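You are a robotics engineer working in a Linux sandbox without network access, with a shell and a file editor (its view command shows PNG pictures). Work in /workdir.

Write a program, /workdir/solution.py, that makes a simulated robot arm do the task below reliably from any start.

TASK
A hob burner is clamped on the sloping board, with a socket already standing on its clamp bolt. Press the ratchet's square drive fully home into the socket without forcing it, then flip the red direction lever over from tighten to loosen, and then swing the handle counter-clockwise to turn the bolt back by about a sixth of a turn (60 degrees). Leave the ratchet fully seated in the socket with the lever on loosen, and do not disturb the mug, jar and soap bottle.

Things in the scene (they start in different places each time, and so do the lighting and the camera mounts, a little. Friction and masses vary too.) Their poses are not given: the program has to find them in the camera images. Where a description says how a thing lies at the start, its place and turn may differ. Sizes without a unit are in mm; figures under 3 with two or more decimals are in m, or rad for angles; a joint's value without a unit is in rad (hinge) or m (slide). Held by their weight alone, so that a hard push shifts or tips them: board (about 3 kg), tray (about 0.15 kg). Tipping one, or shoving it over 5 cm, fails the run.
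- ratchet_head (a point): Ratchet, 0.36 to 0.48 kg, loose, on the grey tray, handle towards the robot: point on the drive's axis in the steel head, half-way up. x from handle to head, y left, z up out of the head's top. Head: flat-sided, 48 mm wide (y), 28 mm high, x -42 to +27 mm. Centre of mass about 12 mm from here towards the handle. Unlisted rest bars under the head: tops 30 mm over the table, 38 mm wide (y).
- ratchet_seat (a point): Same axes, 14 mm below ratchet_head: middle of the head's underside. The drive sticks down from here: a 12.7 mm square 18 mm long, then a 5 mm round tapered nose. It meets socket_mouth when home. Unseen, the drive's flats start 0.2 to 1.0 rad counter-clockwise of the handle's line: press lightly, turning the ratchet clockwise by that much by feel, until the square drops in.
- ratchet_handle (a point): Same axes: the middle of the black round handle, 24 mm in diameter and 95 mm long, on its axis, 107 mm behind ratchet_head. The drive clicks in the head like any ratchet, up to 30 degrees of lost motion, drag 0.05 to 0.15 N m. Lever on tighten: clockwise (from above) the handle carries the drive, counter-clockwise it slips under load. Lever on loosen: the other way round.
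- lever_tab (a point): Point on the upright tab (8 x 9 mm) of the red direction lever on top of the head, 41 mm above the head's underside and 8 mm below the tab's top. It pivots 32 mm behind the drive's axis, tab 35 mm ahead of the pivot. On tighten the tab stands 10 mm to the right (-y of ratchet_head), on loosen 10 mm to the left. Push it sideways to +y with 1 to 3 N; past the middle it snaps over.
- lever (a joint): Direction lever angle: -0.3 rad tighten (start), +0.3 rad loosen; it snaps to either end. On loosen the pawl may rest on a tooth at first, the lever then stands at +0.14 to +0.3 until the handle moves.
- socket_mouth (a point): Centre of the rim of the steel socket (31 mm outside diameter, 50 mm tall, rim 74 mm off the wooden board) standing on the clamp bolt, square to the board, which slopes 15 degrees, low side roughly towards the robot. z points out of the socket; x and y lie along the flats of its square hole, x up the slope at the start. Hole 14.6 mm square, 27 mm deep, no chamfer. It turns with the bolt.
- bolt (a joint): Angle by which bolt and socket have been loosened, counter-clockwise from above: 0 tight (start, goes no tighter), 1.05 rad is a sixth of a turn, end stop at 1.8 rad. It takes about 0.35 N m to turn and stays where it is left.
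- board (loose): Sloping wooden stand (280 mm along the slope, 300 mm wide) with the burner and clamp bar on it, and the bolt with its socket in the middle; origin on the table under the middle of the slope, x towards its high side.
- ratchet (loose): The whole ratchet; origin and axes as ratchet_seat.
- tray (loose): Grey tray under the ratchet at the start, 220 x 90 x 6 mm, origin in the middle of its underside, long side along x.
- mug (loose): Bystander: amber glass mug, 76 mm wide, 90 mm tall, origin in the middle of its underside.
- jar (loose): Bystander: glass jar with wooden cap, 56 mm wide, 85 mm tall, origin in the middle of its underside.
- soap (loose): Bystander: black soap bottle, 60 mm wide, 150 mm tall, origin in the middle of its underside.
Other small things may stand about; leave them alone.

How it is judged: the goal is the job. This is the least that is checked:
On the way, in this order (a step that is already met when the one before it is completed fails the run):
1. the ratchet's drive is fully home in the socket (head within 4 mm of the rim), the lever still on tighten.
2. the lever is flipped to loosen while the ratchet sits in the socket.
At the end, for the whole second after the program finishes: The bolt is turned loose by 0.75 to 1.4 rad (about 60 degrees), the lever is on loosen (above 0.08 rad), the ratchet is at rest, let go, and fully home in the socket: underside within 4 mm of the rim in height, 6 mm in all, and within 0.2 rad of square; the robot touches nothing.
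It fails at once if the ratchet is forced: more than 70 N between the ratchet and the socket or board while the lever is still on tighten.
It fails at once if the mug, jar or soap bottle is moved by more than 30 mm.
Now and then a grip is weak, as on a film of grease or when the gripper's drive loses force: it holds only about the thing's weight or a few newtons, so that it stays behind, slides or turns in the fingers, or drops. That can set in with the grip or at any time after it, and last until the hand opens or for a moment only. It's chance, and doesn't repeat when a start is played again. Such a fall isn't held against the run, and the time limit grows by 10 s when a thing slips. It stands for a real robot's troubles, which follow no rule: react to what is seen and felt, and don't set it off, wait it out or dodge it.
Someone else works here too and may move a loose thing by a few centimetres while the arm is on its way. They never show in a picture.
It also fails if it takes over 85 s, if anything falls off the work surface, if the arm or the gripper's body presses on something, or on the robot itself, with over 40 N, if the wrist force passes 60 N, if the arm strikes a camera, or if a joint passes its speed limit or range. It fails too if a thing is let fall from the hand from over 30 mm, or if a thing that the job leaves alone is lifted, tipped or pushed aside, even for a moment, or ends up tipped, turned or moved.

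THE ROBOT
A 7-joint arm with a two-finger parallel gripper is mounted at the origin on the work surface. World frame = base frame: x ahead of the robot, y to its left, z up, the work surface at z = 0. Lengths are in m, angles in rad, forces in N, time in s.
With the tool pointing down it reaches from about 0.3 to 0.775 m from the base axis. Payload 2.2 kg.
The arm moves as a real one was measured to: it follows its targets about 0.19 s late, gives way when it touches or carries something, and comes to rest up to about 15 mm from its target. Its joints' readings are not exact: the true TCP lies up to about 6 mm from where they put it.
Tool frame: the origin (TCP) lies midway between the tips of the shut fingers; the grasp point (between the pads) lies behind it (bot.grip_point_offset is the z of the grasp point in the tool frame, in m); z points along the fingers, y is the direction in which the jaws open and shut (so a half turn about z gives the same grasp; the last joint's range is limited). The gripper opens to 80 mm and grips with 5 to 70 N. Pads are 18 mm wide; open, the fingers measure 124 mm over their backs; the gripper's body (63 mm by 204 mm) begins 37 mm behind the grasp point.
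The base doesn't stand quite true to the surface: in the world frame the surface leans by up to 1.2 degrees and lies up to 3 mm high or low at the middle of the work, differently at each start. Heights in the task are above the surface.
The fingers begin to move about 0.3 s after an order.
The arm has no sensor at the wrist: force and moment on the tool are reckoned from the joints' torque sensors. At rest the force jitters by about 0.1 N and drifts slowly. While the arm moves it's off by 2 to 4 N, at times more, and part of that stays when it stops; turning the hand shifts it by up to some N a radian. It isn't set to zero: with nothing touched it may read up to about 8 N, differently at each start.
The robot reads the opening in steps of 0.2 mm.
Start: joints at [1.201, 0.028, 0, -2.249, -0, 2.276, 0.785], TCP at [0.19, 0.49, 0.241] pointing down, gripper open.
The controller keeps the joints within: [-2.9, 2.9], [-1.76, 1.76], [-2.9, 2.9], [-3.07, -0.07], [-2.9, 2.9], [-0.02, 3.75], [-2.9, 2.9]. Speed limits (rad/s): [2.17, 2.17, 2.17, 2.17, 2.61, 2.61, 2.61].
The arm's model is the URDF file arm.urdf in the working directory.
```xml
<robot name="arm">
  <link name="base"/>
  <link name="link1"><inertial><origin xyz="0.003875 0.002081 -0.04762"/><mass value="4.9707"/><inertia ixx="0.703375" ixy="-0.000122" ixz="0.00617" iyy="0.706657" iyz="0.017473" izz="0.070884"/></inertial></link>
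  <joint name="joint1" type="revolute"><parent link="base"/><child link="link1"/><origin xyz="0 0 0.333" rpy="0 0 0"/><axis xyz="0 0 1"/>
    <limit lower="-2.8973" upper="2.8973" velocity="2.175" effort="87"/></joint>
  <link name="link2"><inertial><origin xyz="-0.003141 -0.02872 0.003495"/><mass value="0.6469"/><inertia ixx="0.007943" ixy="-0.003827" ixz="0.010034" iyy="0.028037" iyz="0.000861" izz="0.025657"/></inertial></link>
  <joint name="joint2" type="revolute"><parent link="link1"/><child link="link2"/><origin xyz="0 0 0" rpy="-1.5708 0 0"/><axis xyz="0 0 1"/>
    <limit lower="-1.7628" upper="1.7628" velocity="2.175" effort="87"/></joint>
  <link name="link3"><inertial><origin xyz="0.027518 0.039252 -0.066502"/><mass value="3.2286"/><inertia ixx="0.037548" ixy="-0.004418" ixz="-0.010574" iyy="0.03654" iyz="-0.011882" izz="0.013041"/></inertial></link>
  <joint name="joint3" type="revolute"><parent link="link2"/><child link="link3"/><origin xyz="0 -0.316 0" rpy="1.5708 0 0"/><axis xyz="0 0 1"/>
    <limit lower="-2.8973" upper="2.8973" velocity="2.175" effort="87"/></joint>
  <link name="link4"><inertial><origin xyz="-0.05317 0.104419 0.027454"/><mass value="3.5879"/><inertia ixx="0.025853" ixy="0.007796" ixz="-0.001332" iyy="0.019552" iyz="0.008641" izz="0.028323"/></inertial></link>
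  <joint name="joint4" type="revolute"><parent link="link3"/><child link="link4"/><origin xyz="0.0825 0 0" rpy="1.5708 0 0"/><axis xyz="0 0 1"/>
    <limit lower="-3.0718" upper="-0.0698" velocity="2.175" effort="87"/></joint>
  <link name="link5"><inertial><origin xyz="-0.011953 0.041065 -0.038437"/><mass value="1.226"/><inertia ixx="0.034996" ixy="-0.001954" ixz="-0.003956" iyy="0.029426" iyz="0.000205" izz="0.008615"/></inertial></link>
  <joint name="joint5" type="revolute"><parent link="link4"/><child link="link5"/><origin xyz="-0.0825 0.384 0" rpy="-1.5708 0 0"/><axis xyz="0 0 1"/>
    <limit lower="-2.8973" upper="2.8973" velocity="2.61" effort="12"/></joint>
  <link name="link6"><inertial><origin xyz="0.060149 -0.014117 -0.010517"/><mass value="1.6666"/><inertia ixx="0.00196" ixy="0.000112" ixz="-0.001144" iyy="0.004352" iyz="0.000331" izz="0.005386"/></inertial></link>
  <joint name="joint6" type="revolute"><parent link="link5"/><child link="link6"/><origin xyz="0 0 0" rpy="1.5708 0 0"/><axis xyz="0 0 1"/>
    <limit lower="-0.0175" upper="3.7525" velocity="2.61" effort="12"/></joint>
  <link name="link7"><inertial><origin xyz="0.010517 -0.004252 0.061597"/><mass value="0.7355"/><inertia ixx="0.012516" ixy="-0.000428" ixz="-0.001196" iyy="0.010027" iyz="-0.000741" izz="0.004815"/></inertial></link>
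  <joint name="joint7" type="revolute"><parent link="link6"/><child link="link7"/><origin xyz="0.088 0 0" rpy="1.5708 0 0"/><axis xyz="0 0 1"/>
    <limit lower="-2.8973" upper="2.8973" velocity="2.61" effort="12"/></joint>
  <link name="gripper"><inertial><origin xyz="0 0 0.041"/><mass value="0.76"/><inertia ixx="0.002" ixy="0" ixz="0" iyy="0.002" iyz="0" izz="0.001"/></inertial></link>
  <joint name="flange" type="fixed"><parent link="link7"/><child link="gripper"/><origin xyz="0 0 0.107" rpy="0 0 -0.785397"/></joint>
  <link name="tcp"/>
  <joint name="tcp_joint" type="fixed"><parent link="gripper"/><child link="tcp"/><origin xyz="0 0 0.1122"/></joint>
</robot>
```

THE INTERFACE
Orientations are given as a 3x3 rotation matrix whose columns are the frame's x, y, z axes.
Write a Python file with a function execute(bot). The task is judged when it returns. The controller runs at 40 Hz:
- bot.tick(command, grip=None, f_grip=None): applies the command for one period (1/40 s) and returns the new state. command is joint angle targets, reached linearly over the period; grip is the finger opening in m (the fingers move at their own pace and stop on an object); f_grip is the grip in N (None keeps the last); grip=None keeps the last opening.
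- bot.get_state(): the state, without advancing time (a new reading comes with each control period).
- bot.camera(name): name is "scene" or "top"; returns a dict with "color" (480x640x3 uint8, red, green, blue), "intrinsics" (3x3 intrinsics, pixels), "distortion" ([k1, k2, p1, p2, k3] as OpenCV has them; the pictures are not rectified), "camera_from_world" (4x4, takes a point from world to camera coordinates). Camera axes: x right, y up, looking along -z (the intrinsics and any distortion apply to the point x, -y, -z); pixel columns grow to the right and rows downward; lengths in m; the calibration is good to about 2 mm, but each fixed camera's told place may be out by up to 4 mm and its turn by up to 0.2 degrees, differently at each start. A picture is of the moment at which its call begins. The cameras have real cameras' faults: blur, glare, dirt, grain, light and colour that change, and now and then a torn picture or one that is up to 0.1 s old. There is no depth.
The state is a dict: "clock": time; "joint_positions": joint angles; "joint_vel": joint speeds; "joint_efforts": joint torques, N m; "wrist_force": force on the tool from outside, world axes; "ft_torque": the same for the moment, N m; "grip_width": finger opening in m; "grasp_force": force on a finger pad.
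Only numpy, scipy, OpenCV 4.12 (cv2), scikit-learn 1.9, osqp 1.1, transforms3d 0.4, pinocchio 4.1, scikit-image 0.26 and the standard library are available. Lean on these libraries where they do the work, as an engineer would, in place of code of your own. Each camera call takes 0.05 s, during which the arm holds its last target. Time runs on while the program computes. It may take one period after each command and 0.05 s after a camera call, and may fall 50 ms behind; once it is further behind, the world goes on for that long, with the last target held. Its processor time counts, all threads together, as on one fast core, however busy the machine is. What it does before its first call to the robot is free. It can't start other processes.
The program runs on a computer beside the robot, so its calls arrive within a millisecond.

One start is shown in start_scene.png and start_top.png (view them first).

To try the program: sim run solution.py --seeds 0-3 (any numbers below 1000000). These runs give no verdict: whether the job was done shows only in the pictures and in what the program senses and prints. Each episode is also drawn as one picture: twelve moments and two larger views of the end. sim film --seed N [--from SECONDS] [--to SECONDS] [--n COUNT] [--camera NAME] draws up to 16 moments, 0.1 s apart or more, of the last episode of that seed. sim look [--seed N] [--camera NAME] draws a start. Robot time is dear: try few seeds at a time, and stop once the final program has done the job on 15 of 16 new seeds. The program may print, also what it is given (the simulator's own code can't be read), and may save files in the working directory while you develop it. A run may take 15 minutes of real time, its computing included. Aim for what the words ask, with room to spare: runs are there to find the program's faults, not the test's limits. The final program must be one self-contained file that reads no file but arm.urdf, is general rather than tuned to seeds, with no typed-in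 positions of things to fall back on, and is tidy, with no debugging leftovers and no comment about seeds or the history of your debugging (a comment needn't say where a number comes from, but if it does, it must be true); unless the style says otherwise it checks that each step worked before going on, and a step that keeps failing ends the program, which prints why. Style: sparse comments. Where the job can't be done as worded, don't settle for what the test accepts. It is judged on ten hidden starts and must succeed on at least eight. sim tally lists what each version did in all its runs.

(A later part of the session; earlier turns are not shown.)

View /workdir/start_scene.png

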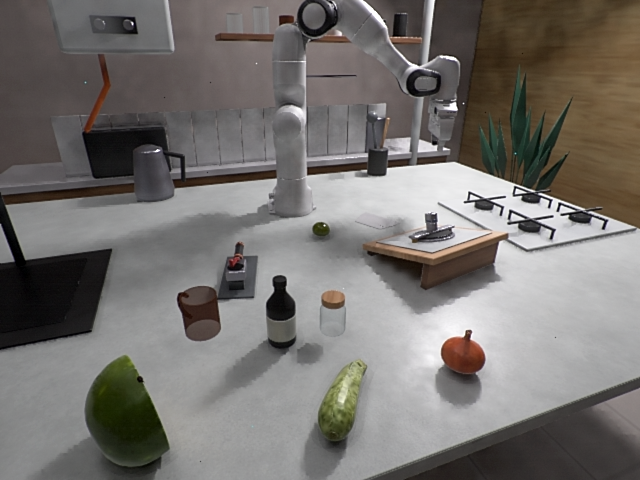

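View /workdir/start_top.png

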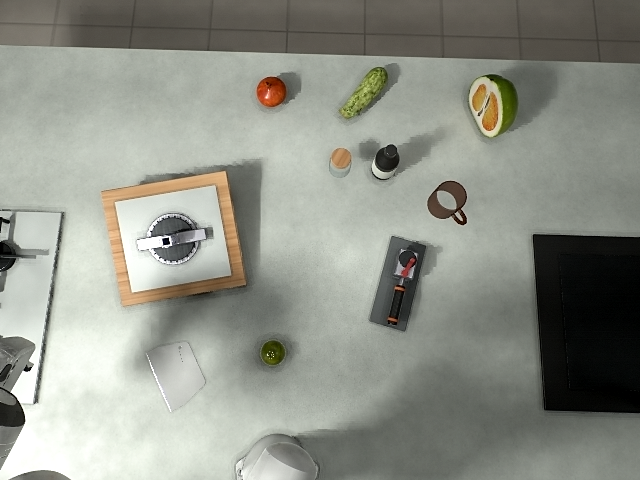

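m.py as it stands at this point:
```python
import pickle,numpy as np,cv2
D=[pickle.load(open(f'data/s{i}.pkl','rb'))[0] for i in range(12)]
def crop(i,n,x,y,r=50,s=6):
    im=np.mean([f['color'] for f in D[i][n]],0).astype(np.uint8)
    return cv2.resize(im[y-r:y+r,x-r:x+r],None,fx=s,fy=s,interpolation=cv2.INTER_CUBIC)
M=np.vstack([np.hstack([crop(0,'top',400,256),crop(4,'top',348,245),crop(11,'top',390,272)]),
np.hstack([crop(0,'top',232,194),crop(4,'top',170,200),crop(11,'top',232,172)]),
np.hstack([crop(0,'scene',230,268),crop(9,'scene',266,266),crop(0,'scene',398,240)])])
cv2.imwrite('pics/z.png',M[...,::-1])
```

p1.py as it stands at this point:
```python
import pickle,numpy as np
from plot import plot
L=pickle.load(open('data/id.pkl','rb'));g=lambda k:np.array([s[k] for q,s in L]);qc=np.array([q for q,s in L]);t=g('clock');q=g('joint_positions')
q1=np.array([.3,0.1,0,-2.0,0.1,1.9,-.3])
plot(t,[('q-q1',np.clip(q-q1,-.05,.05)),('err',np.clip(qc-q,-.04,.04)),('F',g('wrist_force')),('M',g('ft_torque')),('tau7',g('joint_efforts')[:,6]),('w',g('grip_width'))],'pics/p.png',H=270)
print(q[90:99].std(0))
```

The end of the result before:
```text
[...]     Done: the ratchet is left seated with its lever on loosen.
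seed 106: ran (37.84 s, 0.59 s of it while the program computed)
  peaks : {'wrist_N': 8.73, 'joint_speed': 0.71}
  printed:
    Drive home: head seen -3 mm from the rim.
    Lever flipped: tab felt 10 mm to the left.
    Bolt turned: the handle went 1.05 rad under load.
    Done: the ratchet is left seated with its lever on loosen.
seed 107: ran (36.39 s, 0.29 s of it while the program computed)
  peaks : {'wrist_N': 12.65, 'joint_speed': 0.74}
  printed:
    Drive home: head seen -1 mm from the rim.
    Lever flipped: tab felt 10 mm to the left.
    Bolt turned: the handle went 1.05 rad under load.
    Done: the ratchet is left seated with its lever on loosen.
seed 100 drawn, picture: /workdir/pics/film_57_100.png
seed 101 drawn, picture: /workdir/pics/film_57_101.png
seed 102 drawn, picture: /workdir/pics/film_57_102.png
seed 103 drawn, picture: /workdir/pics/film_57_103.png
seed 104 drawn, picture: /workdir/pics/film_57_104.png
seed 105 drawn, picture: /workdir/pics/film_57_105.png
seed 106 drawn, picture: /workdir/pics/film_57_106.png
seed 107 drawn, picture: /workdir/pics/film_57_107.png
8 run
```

```bash
cd /workdir; sim run solution.py --seeds 108-115 | sed 's/(forces smoothed.*limit)//' | grep -v -e drawn -e printed; python - <<'E'
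import cv2,numpy as np,glob,subprocess
A=[];Bs=[]
for s in range(100,116):
    im=cv2.imread(glob.glob(f'pics/film_*_{s}.png')[-1])
    st=cv2.imread(subprocess.run(['sim','look','--seed',str(s),'--camera','top'],capture_output=True,text=True).stdout.split()[-1]);st=cv2.resize(st,(600,450))
    a=np.hstack([st[50:300,100:480],im[725:975,100:480]]);a=cv2.resize(a,None,fx=.82,fy=.82,interpolation=cv2.INTER_AREA);cv2.putText(a,str(s),(3,195),0,.6,(0,0,255),2);A.append(a)
    b=cv2.resize(im[845:955,900:1050],None,fx=3,fy=3,interpolation=cv2.INTER_CUBIC);cv2.putText(b,str(s),(3,20),0,.6,(0,0,255),2);Bs.append(b)
A+=[A[0]*0]*2
cv2.imwrite('pics/z.png',np.vstack([np.hstack(A[i:i+3]) for i in range(0,18,3)]));cv2.imwrite('pics/p.png',np.vstack([np.hstack(Bs[i:i+4]) for i in range(0,16,4)]))
E
sim tally | tail -15
```

View /workdir/pics/z.png

View /workdir/pics/p.png

```text
seed 108: ran (38.58 s, 0.61 s of it while the program computed)
  peaks : {'wrist_N': 9.67, 'joint_speed': 0.74}; upsets: ['board was moved 27 mm at 9.1 s']
    Drive home: head seen -1 mm from the rim.
    Lever flipped: tab felt 9 mm to the left.
    Bolt turned: the handle went 1.05 rad under load.
    Done: the ratchet is left seated with its lever on loosen.
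seed 109: ran (20.35 s, 0.42 s of it while the program computed)
  peaks : {'wrist_N': 7.58, 'joint_speed': 0.74}
    Trying again: the board was moved.
    Trying again: the board was moved.
    Trying again: the board was moved.
    Giving up: the drive would not go into the socket.
seed 110: ran (48.74 s, 0.37 s of it while the program computed)
  peaks : {'wrist_N': 11.12, 'joint_speed': 0.74}
    Trying again: the palm did not meet the ratchet.
    Drive home: head seen +1 mm from the rim.
    Lever flipped: tab felt 9 mm to the left.
    Bolt turned: the handle went 1.05 rad under load.
    Done: the ratchet is left seated with its lever on loosen.
seed 111: ran (56.94 s, 1.37 s of it while the program computed)
  peaks : {'wrist_N': 11.34, 'joint_speed': 0.74}
    Trying again: the drive is not home.
    Trying again: the drive is not home.
    Drive home: head seen -2 mm from the rim.
    Lever flipped: tab felt 9 mm to the left.
    Bolt turned: the handle went 1.05 rad under load.
    Done: the ratchet is left seated with its lever on loosen.
seed 112: ran (37.98 s, 0.56 s of it while the program computed)
  peaks : {'wrist_N': 18.82, 'joint_speed': 0.74}
    Trying again: the drive is not home.
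    Trying again: the drive is not home.
    Trying again: the board was moved.
    Giving up: the drive would not go into the socket.
seed 113: ran (37.65 s, 0.55 s of it while the program computed)
  peaks : {'wrist_N': 12.05, 'joint_speed': 0.74}
    Drive home: head seen -1 mm from the rim.
    Lever flipped: tab felt 10 mm to the left.
    Bolt turned: the handle went 1.05 rad under load.
    Done: the ratchet is left seated with its lever on loosen.
seed 114: ran (38.4 s, 0.35 s of it while the program computed)
  peaks : {'wrist_N': 11.83, 'joint_speed': 0.74}
    Drive home: head seen -1 mm from the rim.
    Lever flipped: tab felt 10 mm to the left.
    Bolt turned: the handle went 1.04 rad under load.
    Done: the ratchet is left seated with its lever on loosen.
seed 115: ran (37.18 s, 0.38 s of it while the program computed)
  peaks : {'wrist_N': 12.04, 'joint_speed': 0.74}
    Drive home: head seen -1 mm from the rim.
    Lever flipped: tab felt 10 mm to the left.
    Bolt turned: the handle went 1.05 rad under load.
    Done: the ratchet is left seated with its lever on loosen.
8 run
version 1, cap.py: 12 runs, on seeds 0-11; peak wrist force 0 N, highest fall 0 mm, largest shift of a thing to be left alone 0 mm
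version 2, idn.py: 1 runs, on seeds 0; peak wrist force 4 N, highest fall 0 mm, largest shift of a thing to be left alone 0 mm
version 3, dev.py: 3 runs, on seeds 0-2; peak wrist force 11 N, highest fall 25 mm, largest shift of a thing to be left alone 1 mm
version 4, dev.py: 4 runs, on seeds 0-3; peak wrist force 14 N, highest fall 0 mm, largest shift of a thing to be left alone 0 mm
version 5, dev.py: 6 runs, on seeds 1-6; peak wrist force 14 N, highest fall 0 mm, largest shift of a thing to be left alone 0 mm
version 6, dev.py: 8 runs, on seeds 7-14; peak wrist force 16 N, highest fall 10 mm, largest shift of a thing to be left alone 0 mm
version 7, dev2.py: 3 runs, on seeds 9,15-16; peak wrist force 23 N, highest fall 0 mm, largest shift of a thing to be left alone 0 mm
version 8, dev.py: 4 runs, on seeds 7,14,22,39; peak wrist force 13 N, highest fall 0 mm, largest shift of a thing to be left alone 0 mm
version 9, dev.py: 8 runs, on seeds 7,14,17-21,25; peak wrist force 13 N, highest fall 0 mm, largest shift of a thing to be left alone 0 mm
version 10, solution.py as it stands: 16 runs, on seeds 100-115; peak wrist force 19 N, highest fall 0 mm, largest shift of a thing to be left alone 0 mm
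```

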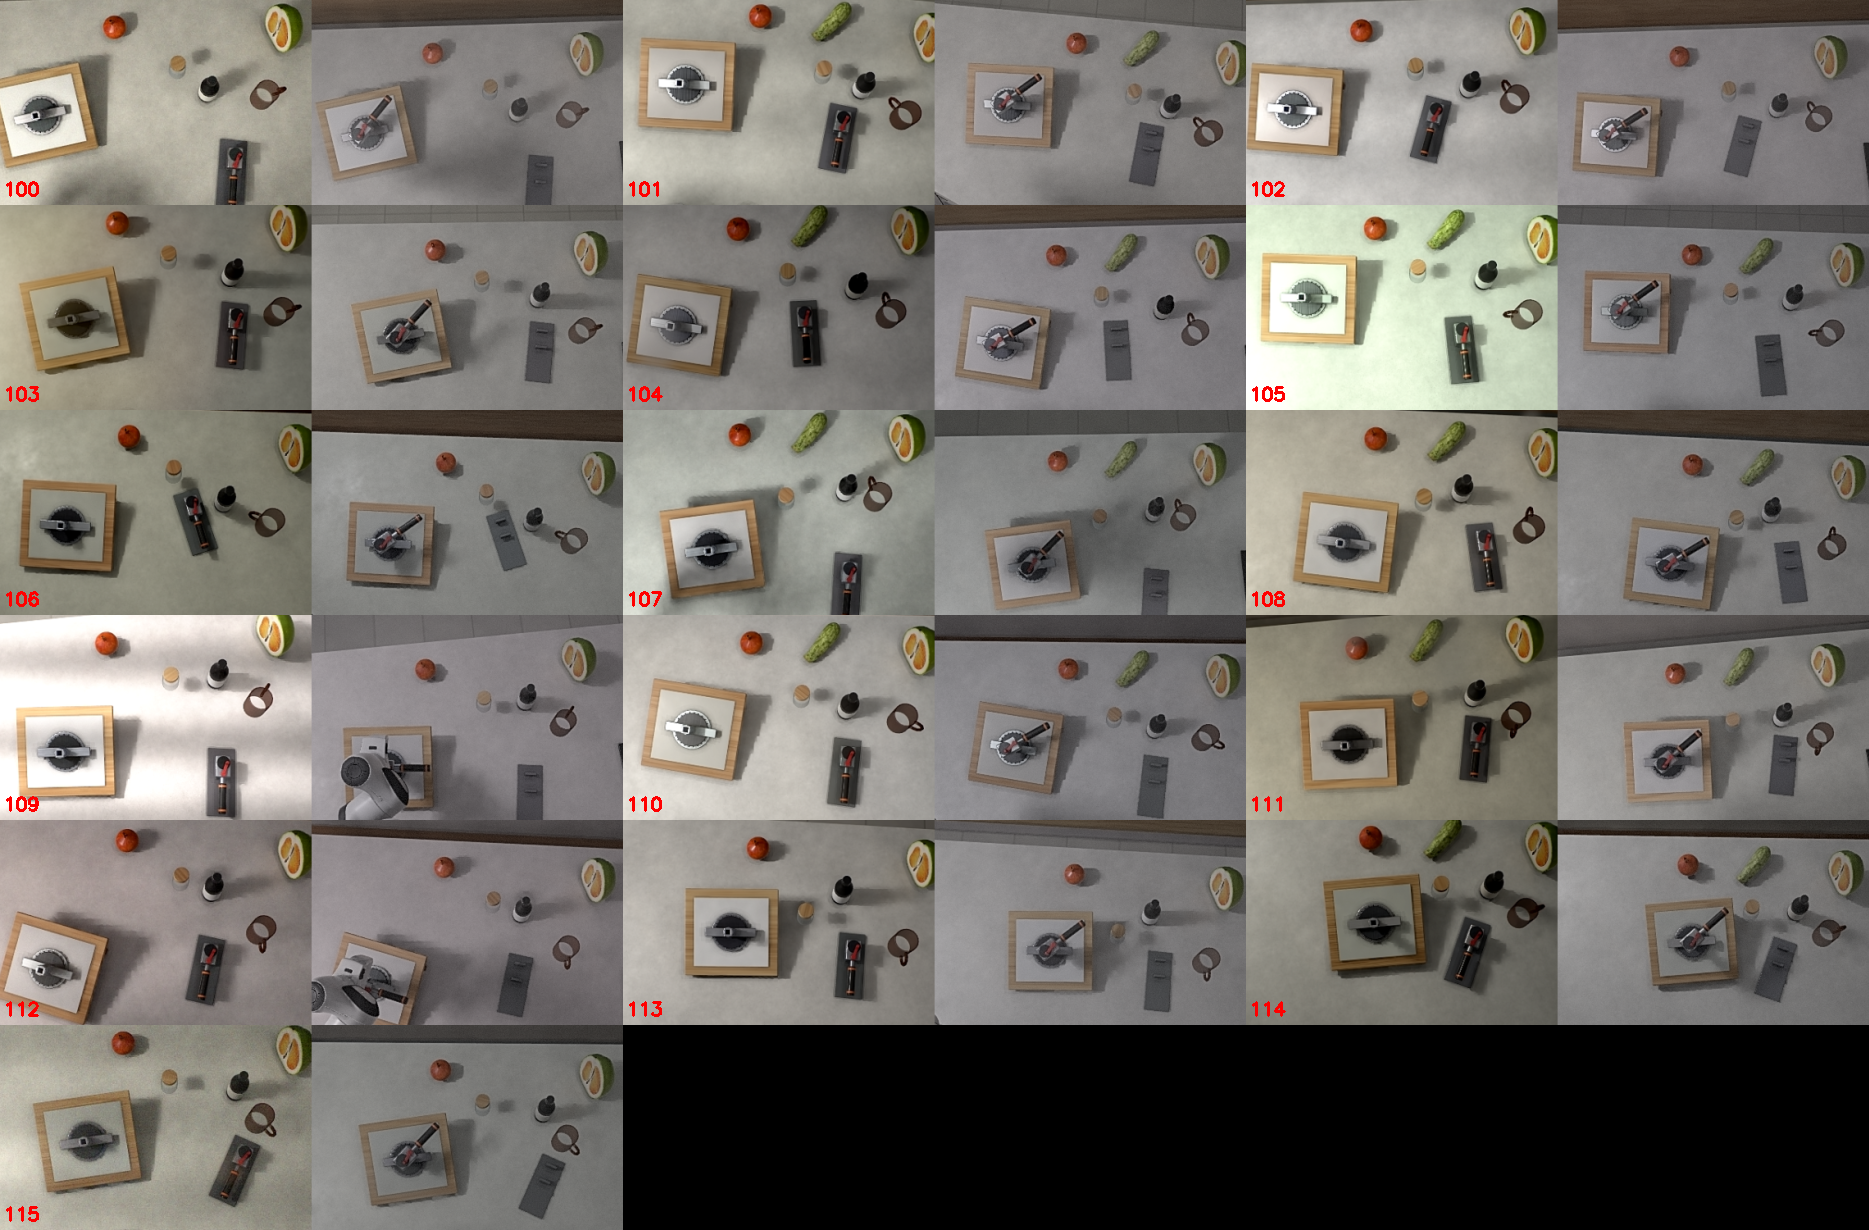

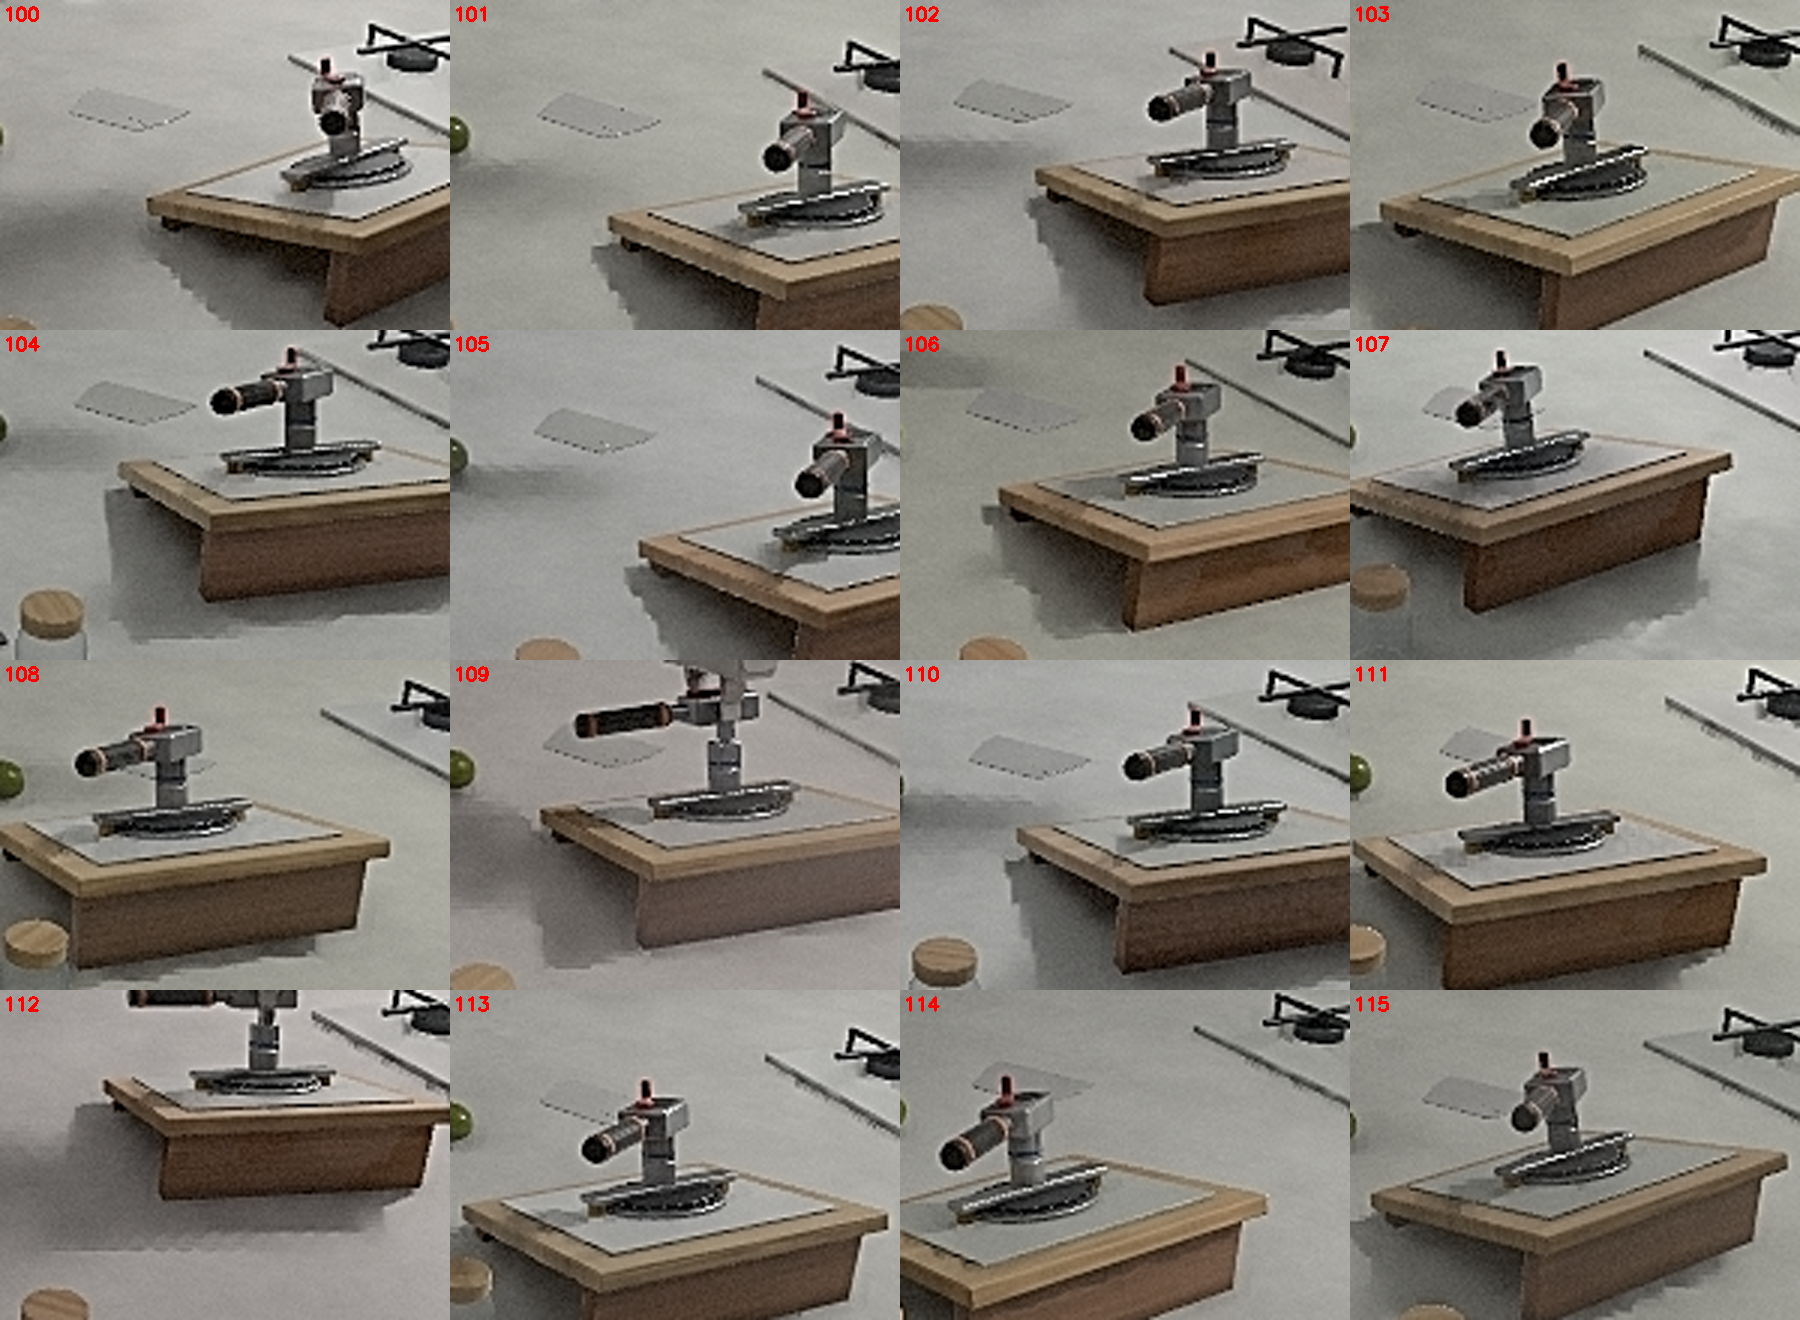

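```bash
cd /workdir; cat src/*.py > dev.py; sim run dev.py --seeds 109-112 | grep -v -e drawn -e printed
```

```text
seed 109: ran (20.42 s, 0.47 s of it while the program computed)
  peaks (forces smoothed over 0.04 s; joint_speed as a share of its limit): {'wrist_N': 7.54, 'joint_speed': 0.74}
    0.0 board [ 0.0004  0.0001 -0.0018 -0.0246 -0.0161  0.0037 -0.0014] -0.002 0.012 [0.9634 0.7254]
    0.0 ratchet [ 0.4555 -0.285   0.03   -0.185 ] 0.809
    0.0 crowd [0. 0. 0.]
    3.9 moved? 0.9892 0.9892
    6.0 underside 0.0366
    7.1 gripped 0.048 68.7696
    10.3 board [ 0.001  -0.0002  0.0004  0.0148  0.0226  0.0027 -0.0005] -0.012 0.01 [0.5242 0.4779]
    10.3 shift [ 0.0052 -0.0016 -0.0066]
    10.3 held 1.866 0 [ 0.0017  0.0028  0.0023 -0.0193  0.0217] [0.9949 0.9774]
    10.3 offset [-0.0053 -0.0056 -0.0017] [-0.     -0.0193  0.0217]
    12.3 landed [-0.0021  0.0008  0.0259]
    12.3 board [ 0.001   0.0006 -0.0022 -0.0248 -0.0223 -0.0012 -0.001 ] -0.002 0.012 [0.4832 0.7248]
    12.3 shift [-0.006   0.0014  0.0061]
    Trying again: the board was moved.
    13.7 board [ 0.0012  0.0008  0.0002  0.0204  0.0192 -0.0015 -0.0016] -0.012 0.012 [0.5258 0.5159]
    13.7 shift [ 0.0053 -0.0022 -0.0063]
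    13.7 held 1.9014 0 [ 0.0003  0.0007 -0.0004  0.0006  0.0027] [1.     0.9765]
    13.7 offset [-0.0059 -0.0074 -0.0024] [0.     0.0006 0.0027]
    15.5 landed [-0.001  -0.0002  0.0269]
    15.5 board [ 0.0009  0.0007 -0.0016 -0.0256 -0.0196 -0.0027 -0.0017] -0.002 0.012 [0.4734 0.7176]
    15.5 shift [-0.0045  0.0025  0.007 ]
    Trying again: the board was moved.
    16.8 board [ 0.0012 -0.      0.0004  0.0242  0.0152  0.0011 -0.0013] -0.012 0.012 [0.4744 0.5308]
    16.8 shift [ 0.0042 -0.0026 -0.0069]
    16.8 held 1.9021 0 [ 0.0004  0.0003 -0.0003  0.0042  0.0005] [0.9333 0.9754]
    16.8 offset [-0.0061 -0.0069 -0.0027] [-0.      0.0042  0.0005]
    18.7 landed [-0.0008  0.      0.0268]
    18.7 board [ 0.0007  0.001  -0.002  -0.0287 -0.0205  0.0005 -0.0017] -0.002 0.012 [0.5339 0.7077]
    18.7 shift [-0.0046  0.0029  0.0065]
    Trying again: the board was moved.
    Giving up: the drive would not go into the socket.
    log 03029
seed 110: ran (48.27 s, 0.47 s of it while the program computed)
  peaks (forces smoothed over 0.04 s; joint_speed as a share of its limit): {'wrist_N': 10.9, 'joint_speed': 0.74}
    0.0 board [ 0.0007  0.0007 -0.0023  0.001  -0.0274 -0.0042  0.0007] -0.008 0.004 [0.9903 0.6895]
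    0.0 ratchet [ 0.5182 -0.2637  0.03   -0.125 ] 0.8207
    0.0 crowd [0. 0. 0.]
    3.9 moved? 0.9908 0.9908
    Trying again: the palm did not meet the ratchet.
    10.2 board [ 0.0007  0.0008 -0.0023  0.001  -0.0275 -0.0043  0.0007] -0.008 0.004 [0.9917 0.6597]
    10.2 ratchet [ 0.5215 -0.2639  0.03   -0.1   ] 0.8334
    10.2 crowd [0. 0. 0.]
    13.7 moved? 0.9891 0.9891
    16.0 underside 0.0287
    17.1 gripped 0.0477 69.0817
    20.3 board [ 0.0009  0.0004 -0.0029 -0.0011 -0.0351 -0.0065  0.0029] -0.008 0.002 [0.5636 0.6875]
    20.3 shift [-0.0002 -0.0001 -0.0008]
    20.3 held 1.8055 0 [-0.0008 -0.0004  0.0033 -0.0265  0.009 ] [1.    0.902]
    20.3 offset [-0.0077  0.0104 -0.0101] [ 0.     -0.0265  0.009 ]
    22.1 landed [ 0.0009 -0.0002  0.0198]
    24.9 dropped 0.7085 [-0.0009  0.0003  0.0135]
    25.5 home [-0.0014 -0.0004  0.0017]
    27.0 board [ 0.0014  0.0006 -0.0032  0.002  -0.0366 -0.0094  0.0014] -0.008 0.004 [0.6036 0.6707]
    27.0 shift [-0.0004 -0.0005 -0.001 ]
    27.0 held 1.5443 0 [-0.0005 -0.      0.002  -0.02   -0.025 ] [0.9667 0.9306]
    27.0 seen home [-0.0039  0.0001  0.0011] 0.0195 [ 0.0011 -0.0019  0.0016]
    Drive home: head seen +1 mm from the rim.
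    31.4 height 0.0012
    33.4 tab 0.0102 0.009
    Lever flipped: tab felt 9 mm to the left.
    36.4 gripped 0.0477 49.561
    41.4 bite 0.6286 0.4183 0.8023 2.7375 [0.0045 0.0016 0.0011]
    Bolt turned: the handle went 1.05 rad under load.
    44.3 height -0.0002
    46.6 board [-0.      0.0008 -0.0024  0.0018 -0.0285 -0.0045  0.0012] -0.008 0.004 [0.8181 0.6513]
    46.6 shift [-0.0004 -0.     -0.    ]
    46.6 final 0.764 0.4855
    Done: the ratchet is left seated with its lever on loosen.
    log 04492
seed 111: ran (36.63 s, 1.38 s of it while the program computed)
  peaks (forces smoothed over 0.04 s; joint_speed as a share of its limit): {'wrist_N': 6.08, 'joint_speed': 0.74}
    0.0 board [ 0.0001  0.     -0.0004 -0.0173 -0.0039  0.0021 -0.0003] 0.002 0.004 [0.9329 0.7417]
    0.0 ratchet [ 0.5829 -0.3279  0.03   -0.26  ] 0.8523
    0.0 crowd [0.1838 0.0855 0.    ]
    4.0 moved? 0.9981 0.9981
    6.8 gripped 0.0229 67.8856
    9.9 board [ 0.0001  0.0002 -0.0006 -0.0188 -0.0055  0.0019 -0.0004] 0.002 0.004 [0.6114 0.7317]
    9.9 shift [-0.0001  0.0002 -0.0002]
    9.9 held 1.0894 0.5 [ 0.0022  0.0055  0.0033 -0.0479  0.0441] [0.527  0.8014]
    9.9 offset [-0.0031 -0.0056  0.0034] [0.0022 0.0521 0.044 ]
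    12.4 landed [0.0006 0.0008 0.0116]
    12.4 board [-0.0005  0.      0.0001 -0.0166 -0.      0.0002 -0.002 ] 0.002 0.006 [0.5307 0.6933]
    12.4 shift [-0.0001 -0.0006  0.0006]
    13.1 dropped 1.5087 [-0.0003 -0.0008  0.0079]
    17.1 home [ 0.0008 -0.0016  0.0066]
    17.2 board [-0.0004  0.0003 -0.0004 -0.0156 -0.0046 -0.0024 -0.0009] 0.002 0.006 [0.5848 0.6929]
    17.2 shift [-0.0005 -0.0015  0.    ]
    17.2 held 0.8238 0.5 [ 0.001   0.0022 -0.0009  0.0126  0.0287] [0.2909 0.7495]
    17.2 seen home [-0.0056 -0.0017  0.0157] 0.0882 [-0.001  -0.0012  0.0077]
    Trying again: the drive is not home.
    18.7 board [-0.0002  0.0005 -0.0007 -0.0158 -0.0072 -0.002  -0.0018] 0.002 0.006 [0.5377 0.7291]
    18.7 shift [-0.0004 -0.0004 -0.0003]
    18.7 held 1.0417 0.5 [-0.0002 -0.0033 -0.0001 -0.0007  0.0106] [0.3936 0.815 ]
    18.7 offset [-0.0039 -0.0065  0.0031] [ 0.     -0.0007  0.0106]
    21.3 landed [-0.0007  0.0007  0.0115]
    21.3 board [-0.0003 -0.     -0.0003 -0.0161 -0.003   0.0003  0.0002] 0.002 0.004 [0.5125 0.684 ]
    21.3 shift [-0.0003 -0.0006  0.0002]
    22.0 dropped 1.5252 [-0.0013 -0.0002  0.008 ]
    26.0 home [-0.0014 -0.0018  0.0067]
    26.1 board [-0.0004  0.0003 -0.0004 -0.0156 -0.0049 -0.0025 -0.0009] 0.002 0.006 [0.592  0.6946]
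    26.1 shift [-0.0005 -0.0015  0.    ]
    26.1 held 0.8898 0.5 [-0.0004  0.0045 -0.0018  0.0154  0.0203] [0.4502 0.7501]
    26.1 seen home [-0.0119 -0.0011  0.0146] 0.085 [-0.0025 -0.0017  0.0077]
    Trying again: the drive is not home.
    27.5 board [-0.0003  0.0005 -0.001  -0.0148 -0.0095 -0.0027 -0.0016] 0.002 0.006 [0.5377 0.7185]
    27.5 shift [-0.0006 -0.0005 -0.0006]
    27.5 held 1.033 0.5 [-0.     -0.0024 -0.0001  0.0006  0.0019] [0.3885 0.8047]
    27.5 offset [-0.0038 -0.0066  0.0031] [0.     0.0006 0.0019]
    30.2 landed [-0.0007 -0.      0.0117]
    30.2 board [-0.0003  0.     -0.0002 -0.0161 -0.0023  0.0003 -0.0018] 0.002 0.006 [0.5242 0.6972]
    30.2 shift [-0.0003 -0.0007  0.0003]
    30.8 dropped 1.5252 [-0.0014 -0.0009  0.0079]
    34.8 home [-0.0013 -0.0014  0.0069]
    34.9 board [-0.0004 -0.0001 -0.0001 -0.0155 -0.0023 -0.0003 -0.0011] 0.002 0.006 [0.5809 0.6879]
    34.9 shift [-0.0002 -0.0015  0.0004]
    34.9 held 0.9214 0.5 [-0.0004  0.0005 -0.0011  0.0116  0.0031] [0.3705 0.7785]
    34.9 seen home [-0.0079 -0.0008  0.0154] 0.0884 [-0.0025 -0.0015  0.0078]
    Trying again: the drive is not home.
    Giving up: the drive would not go into the socket.
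    log 57877
seed 112: ran (53.77 s, 0.59 s of it while the program computed)
  peaks (forces smoothed over 0.04 s; joint_speed as a share of its limit): {'wrist_N': 17.17, 'joint_speed': 0.74}
    0.0 board [-0.0001  0.0002 -0.0004 -0.005   0.0017  0.0048 -0.0003] -0.016 -0.006 [0.9984 0.4498]
    0.0 ratchet [ 0.5367 -0.233   0.03   -0.17  ] 0.8392
    0.0 crowd [0. 0. 0.]
    3.9 moved? 0.9969 0.9969
    6.2 underside 0.0301
    7.3 gripped 0.0477 69.5461
    10.5 board [-0.0017 -0.0018  0.0024 -0.0132  0.0298  0.0092 -0.0003] -0.016 -0.006 [0.5391 0.504 ]
    10.5 shift [ 0.0017 -0.0008  0.0034]
    10.5 held 1.8837 0 [ 0.0004 -0.0041  0.0038 -0.0356 -0.032 ] [0.9833 0.9425]
    10.5 offset [-0.0002  0.0051  0.0006] [-0.     -0.0356 -0.032 ]
    11.9 landed [ 0.0018 -0.0007  0.0272]
    11.9 board [ 0.0004 -0.0016  0.0005 -0.0177  0.0113  0.0061 -0.0005] -0.016 -0.006 [0.5215 0.4775]
    11.9 shift [0.0006 0.0003 0.0011]
    14.7 spiral 13.9427 True [ 0.0048 -0.0003  0.0274]
    17.2 dropped 0.7992 [ 0.0024 -0.0033  0.0137]
    21.2 home [ 0.0035 -0.0023  0.009 ]
    22.5 board [-0.     -0.0011  0.0021 -0.0099  0.0269  0.008  -0.0017] -0.016 -0.004 [0.5596 0.5101]
    22.5 shift [ 0.0012 -0.0011  0.003 ]
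    22.5 held 1.4009 0.5 [ 0.0011  0.0014 -0.0013 -0.0009 -0.0178] [0.9667 0.8168]
    22.5 seen home [-0.0032 -0.0019  0.008 ] 0.0031 [ 0.0032 -0.0029  0.0093]
    Trying again: the drive is not home.
    24.0 board [-0.0002 -0.0014  0.0015 -0.0119  0.0208  0.004   0.    ] -0.016 -0.006 [0.5607 0.4892]
    24.0 shift [ 0.0009 -0.0006  0.0023]
    24.0 held 1.8791 0 [ 0.0006  0.0014  0.0001 -0.0036  0.0095] [1.     0.9289]
    24.0 offset [-0.0014  0.0055  0.0002] [-0.     -0.0036  0.0095]
    25.6 landed [ 0.0008 -0.0001  0.0273]
    25.6 board [ 0.0004 -0.0018  0.0007 -0.0165  0.0128  0.0064 -0.0004] -0.016 -0.006 [0.486  0.4753]
    25.6 shift [0.0007 0.0002 0.0013]
    27.8 spiral 12.2413 False [ 0.0017 -0.0027  0.0253]
    28.4 dropped 1.4592 [ 0.0012 -0.0026  0.0139]
    32.4 home [ 0.0021 -0.0018  0.0089]
    32.5 board [ 0.0011  0.     -0.0035 -0.0175 -0.0351 -0.0036  0.0018] -0.006 -0.006 [0.5053 0.7107]
    32.5 shift [-0.0032 -0.0007  0.0057]
    32.5 held 1.653 0 [ 0.0008 -0.0011 -0.0007  0.0005 -0.0256] [0.9974 0.8862]
    32.5 seen home [-0.0007  0.0001  0.0022] 0.0382 [ 0.0032 -0.0006  0.0028]
    Drive home: head seen +2 mm from the rim.
    37.0 height -0.0007
    38.9 tab 0.0102 0.0099
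    Lever flipped: tab felt 10 mm to the left.
    41.9 gripped 0.048 49.449
    47.0 bite 0.6663 0.4234 0.8 2.775 [ 0.0008 -0.0001 -0.0008]
    Bolt turned: the handle went 1.05 rad under load.
    50.0 height -0.0006
    52.0 board [-0.0006  0.0015 -0.0035 -0.0147 -0.0331 -0.0018 -0.0001] -0.006 -0.004 [0.8089 0.6592]
    52.0 shift [0.0003 0.0001 0.    ]
    52.0 final 0.7666 0.4634
    Done: the ratchet is left seated with its lever on loosen.
    log 78171
4 run
```

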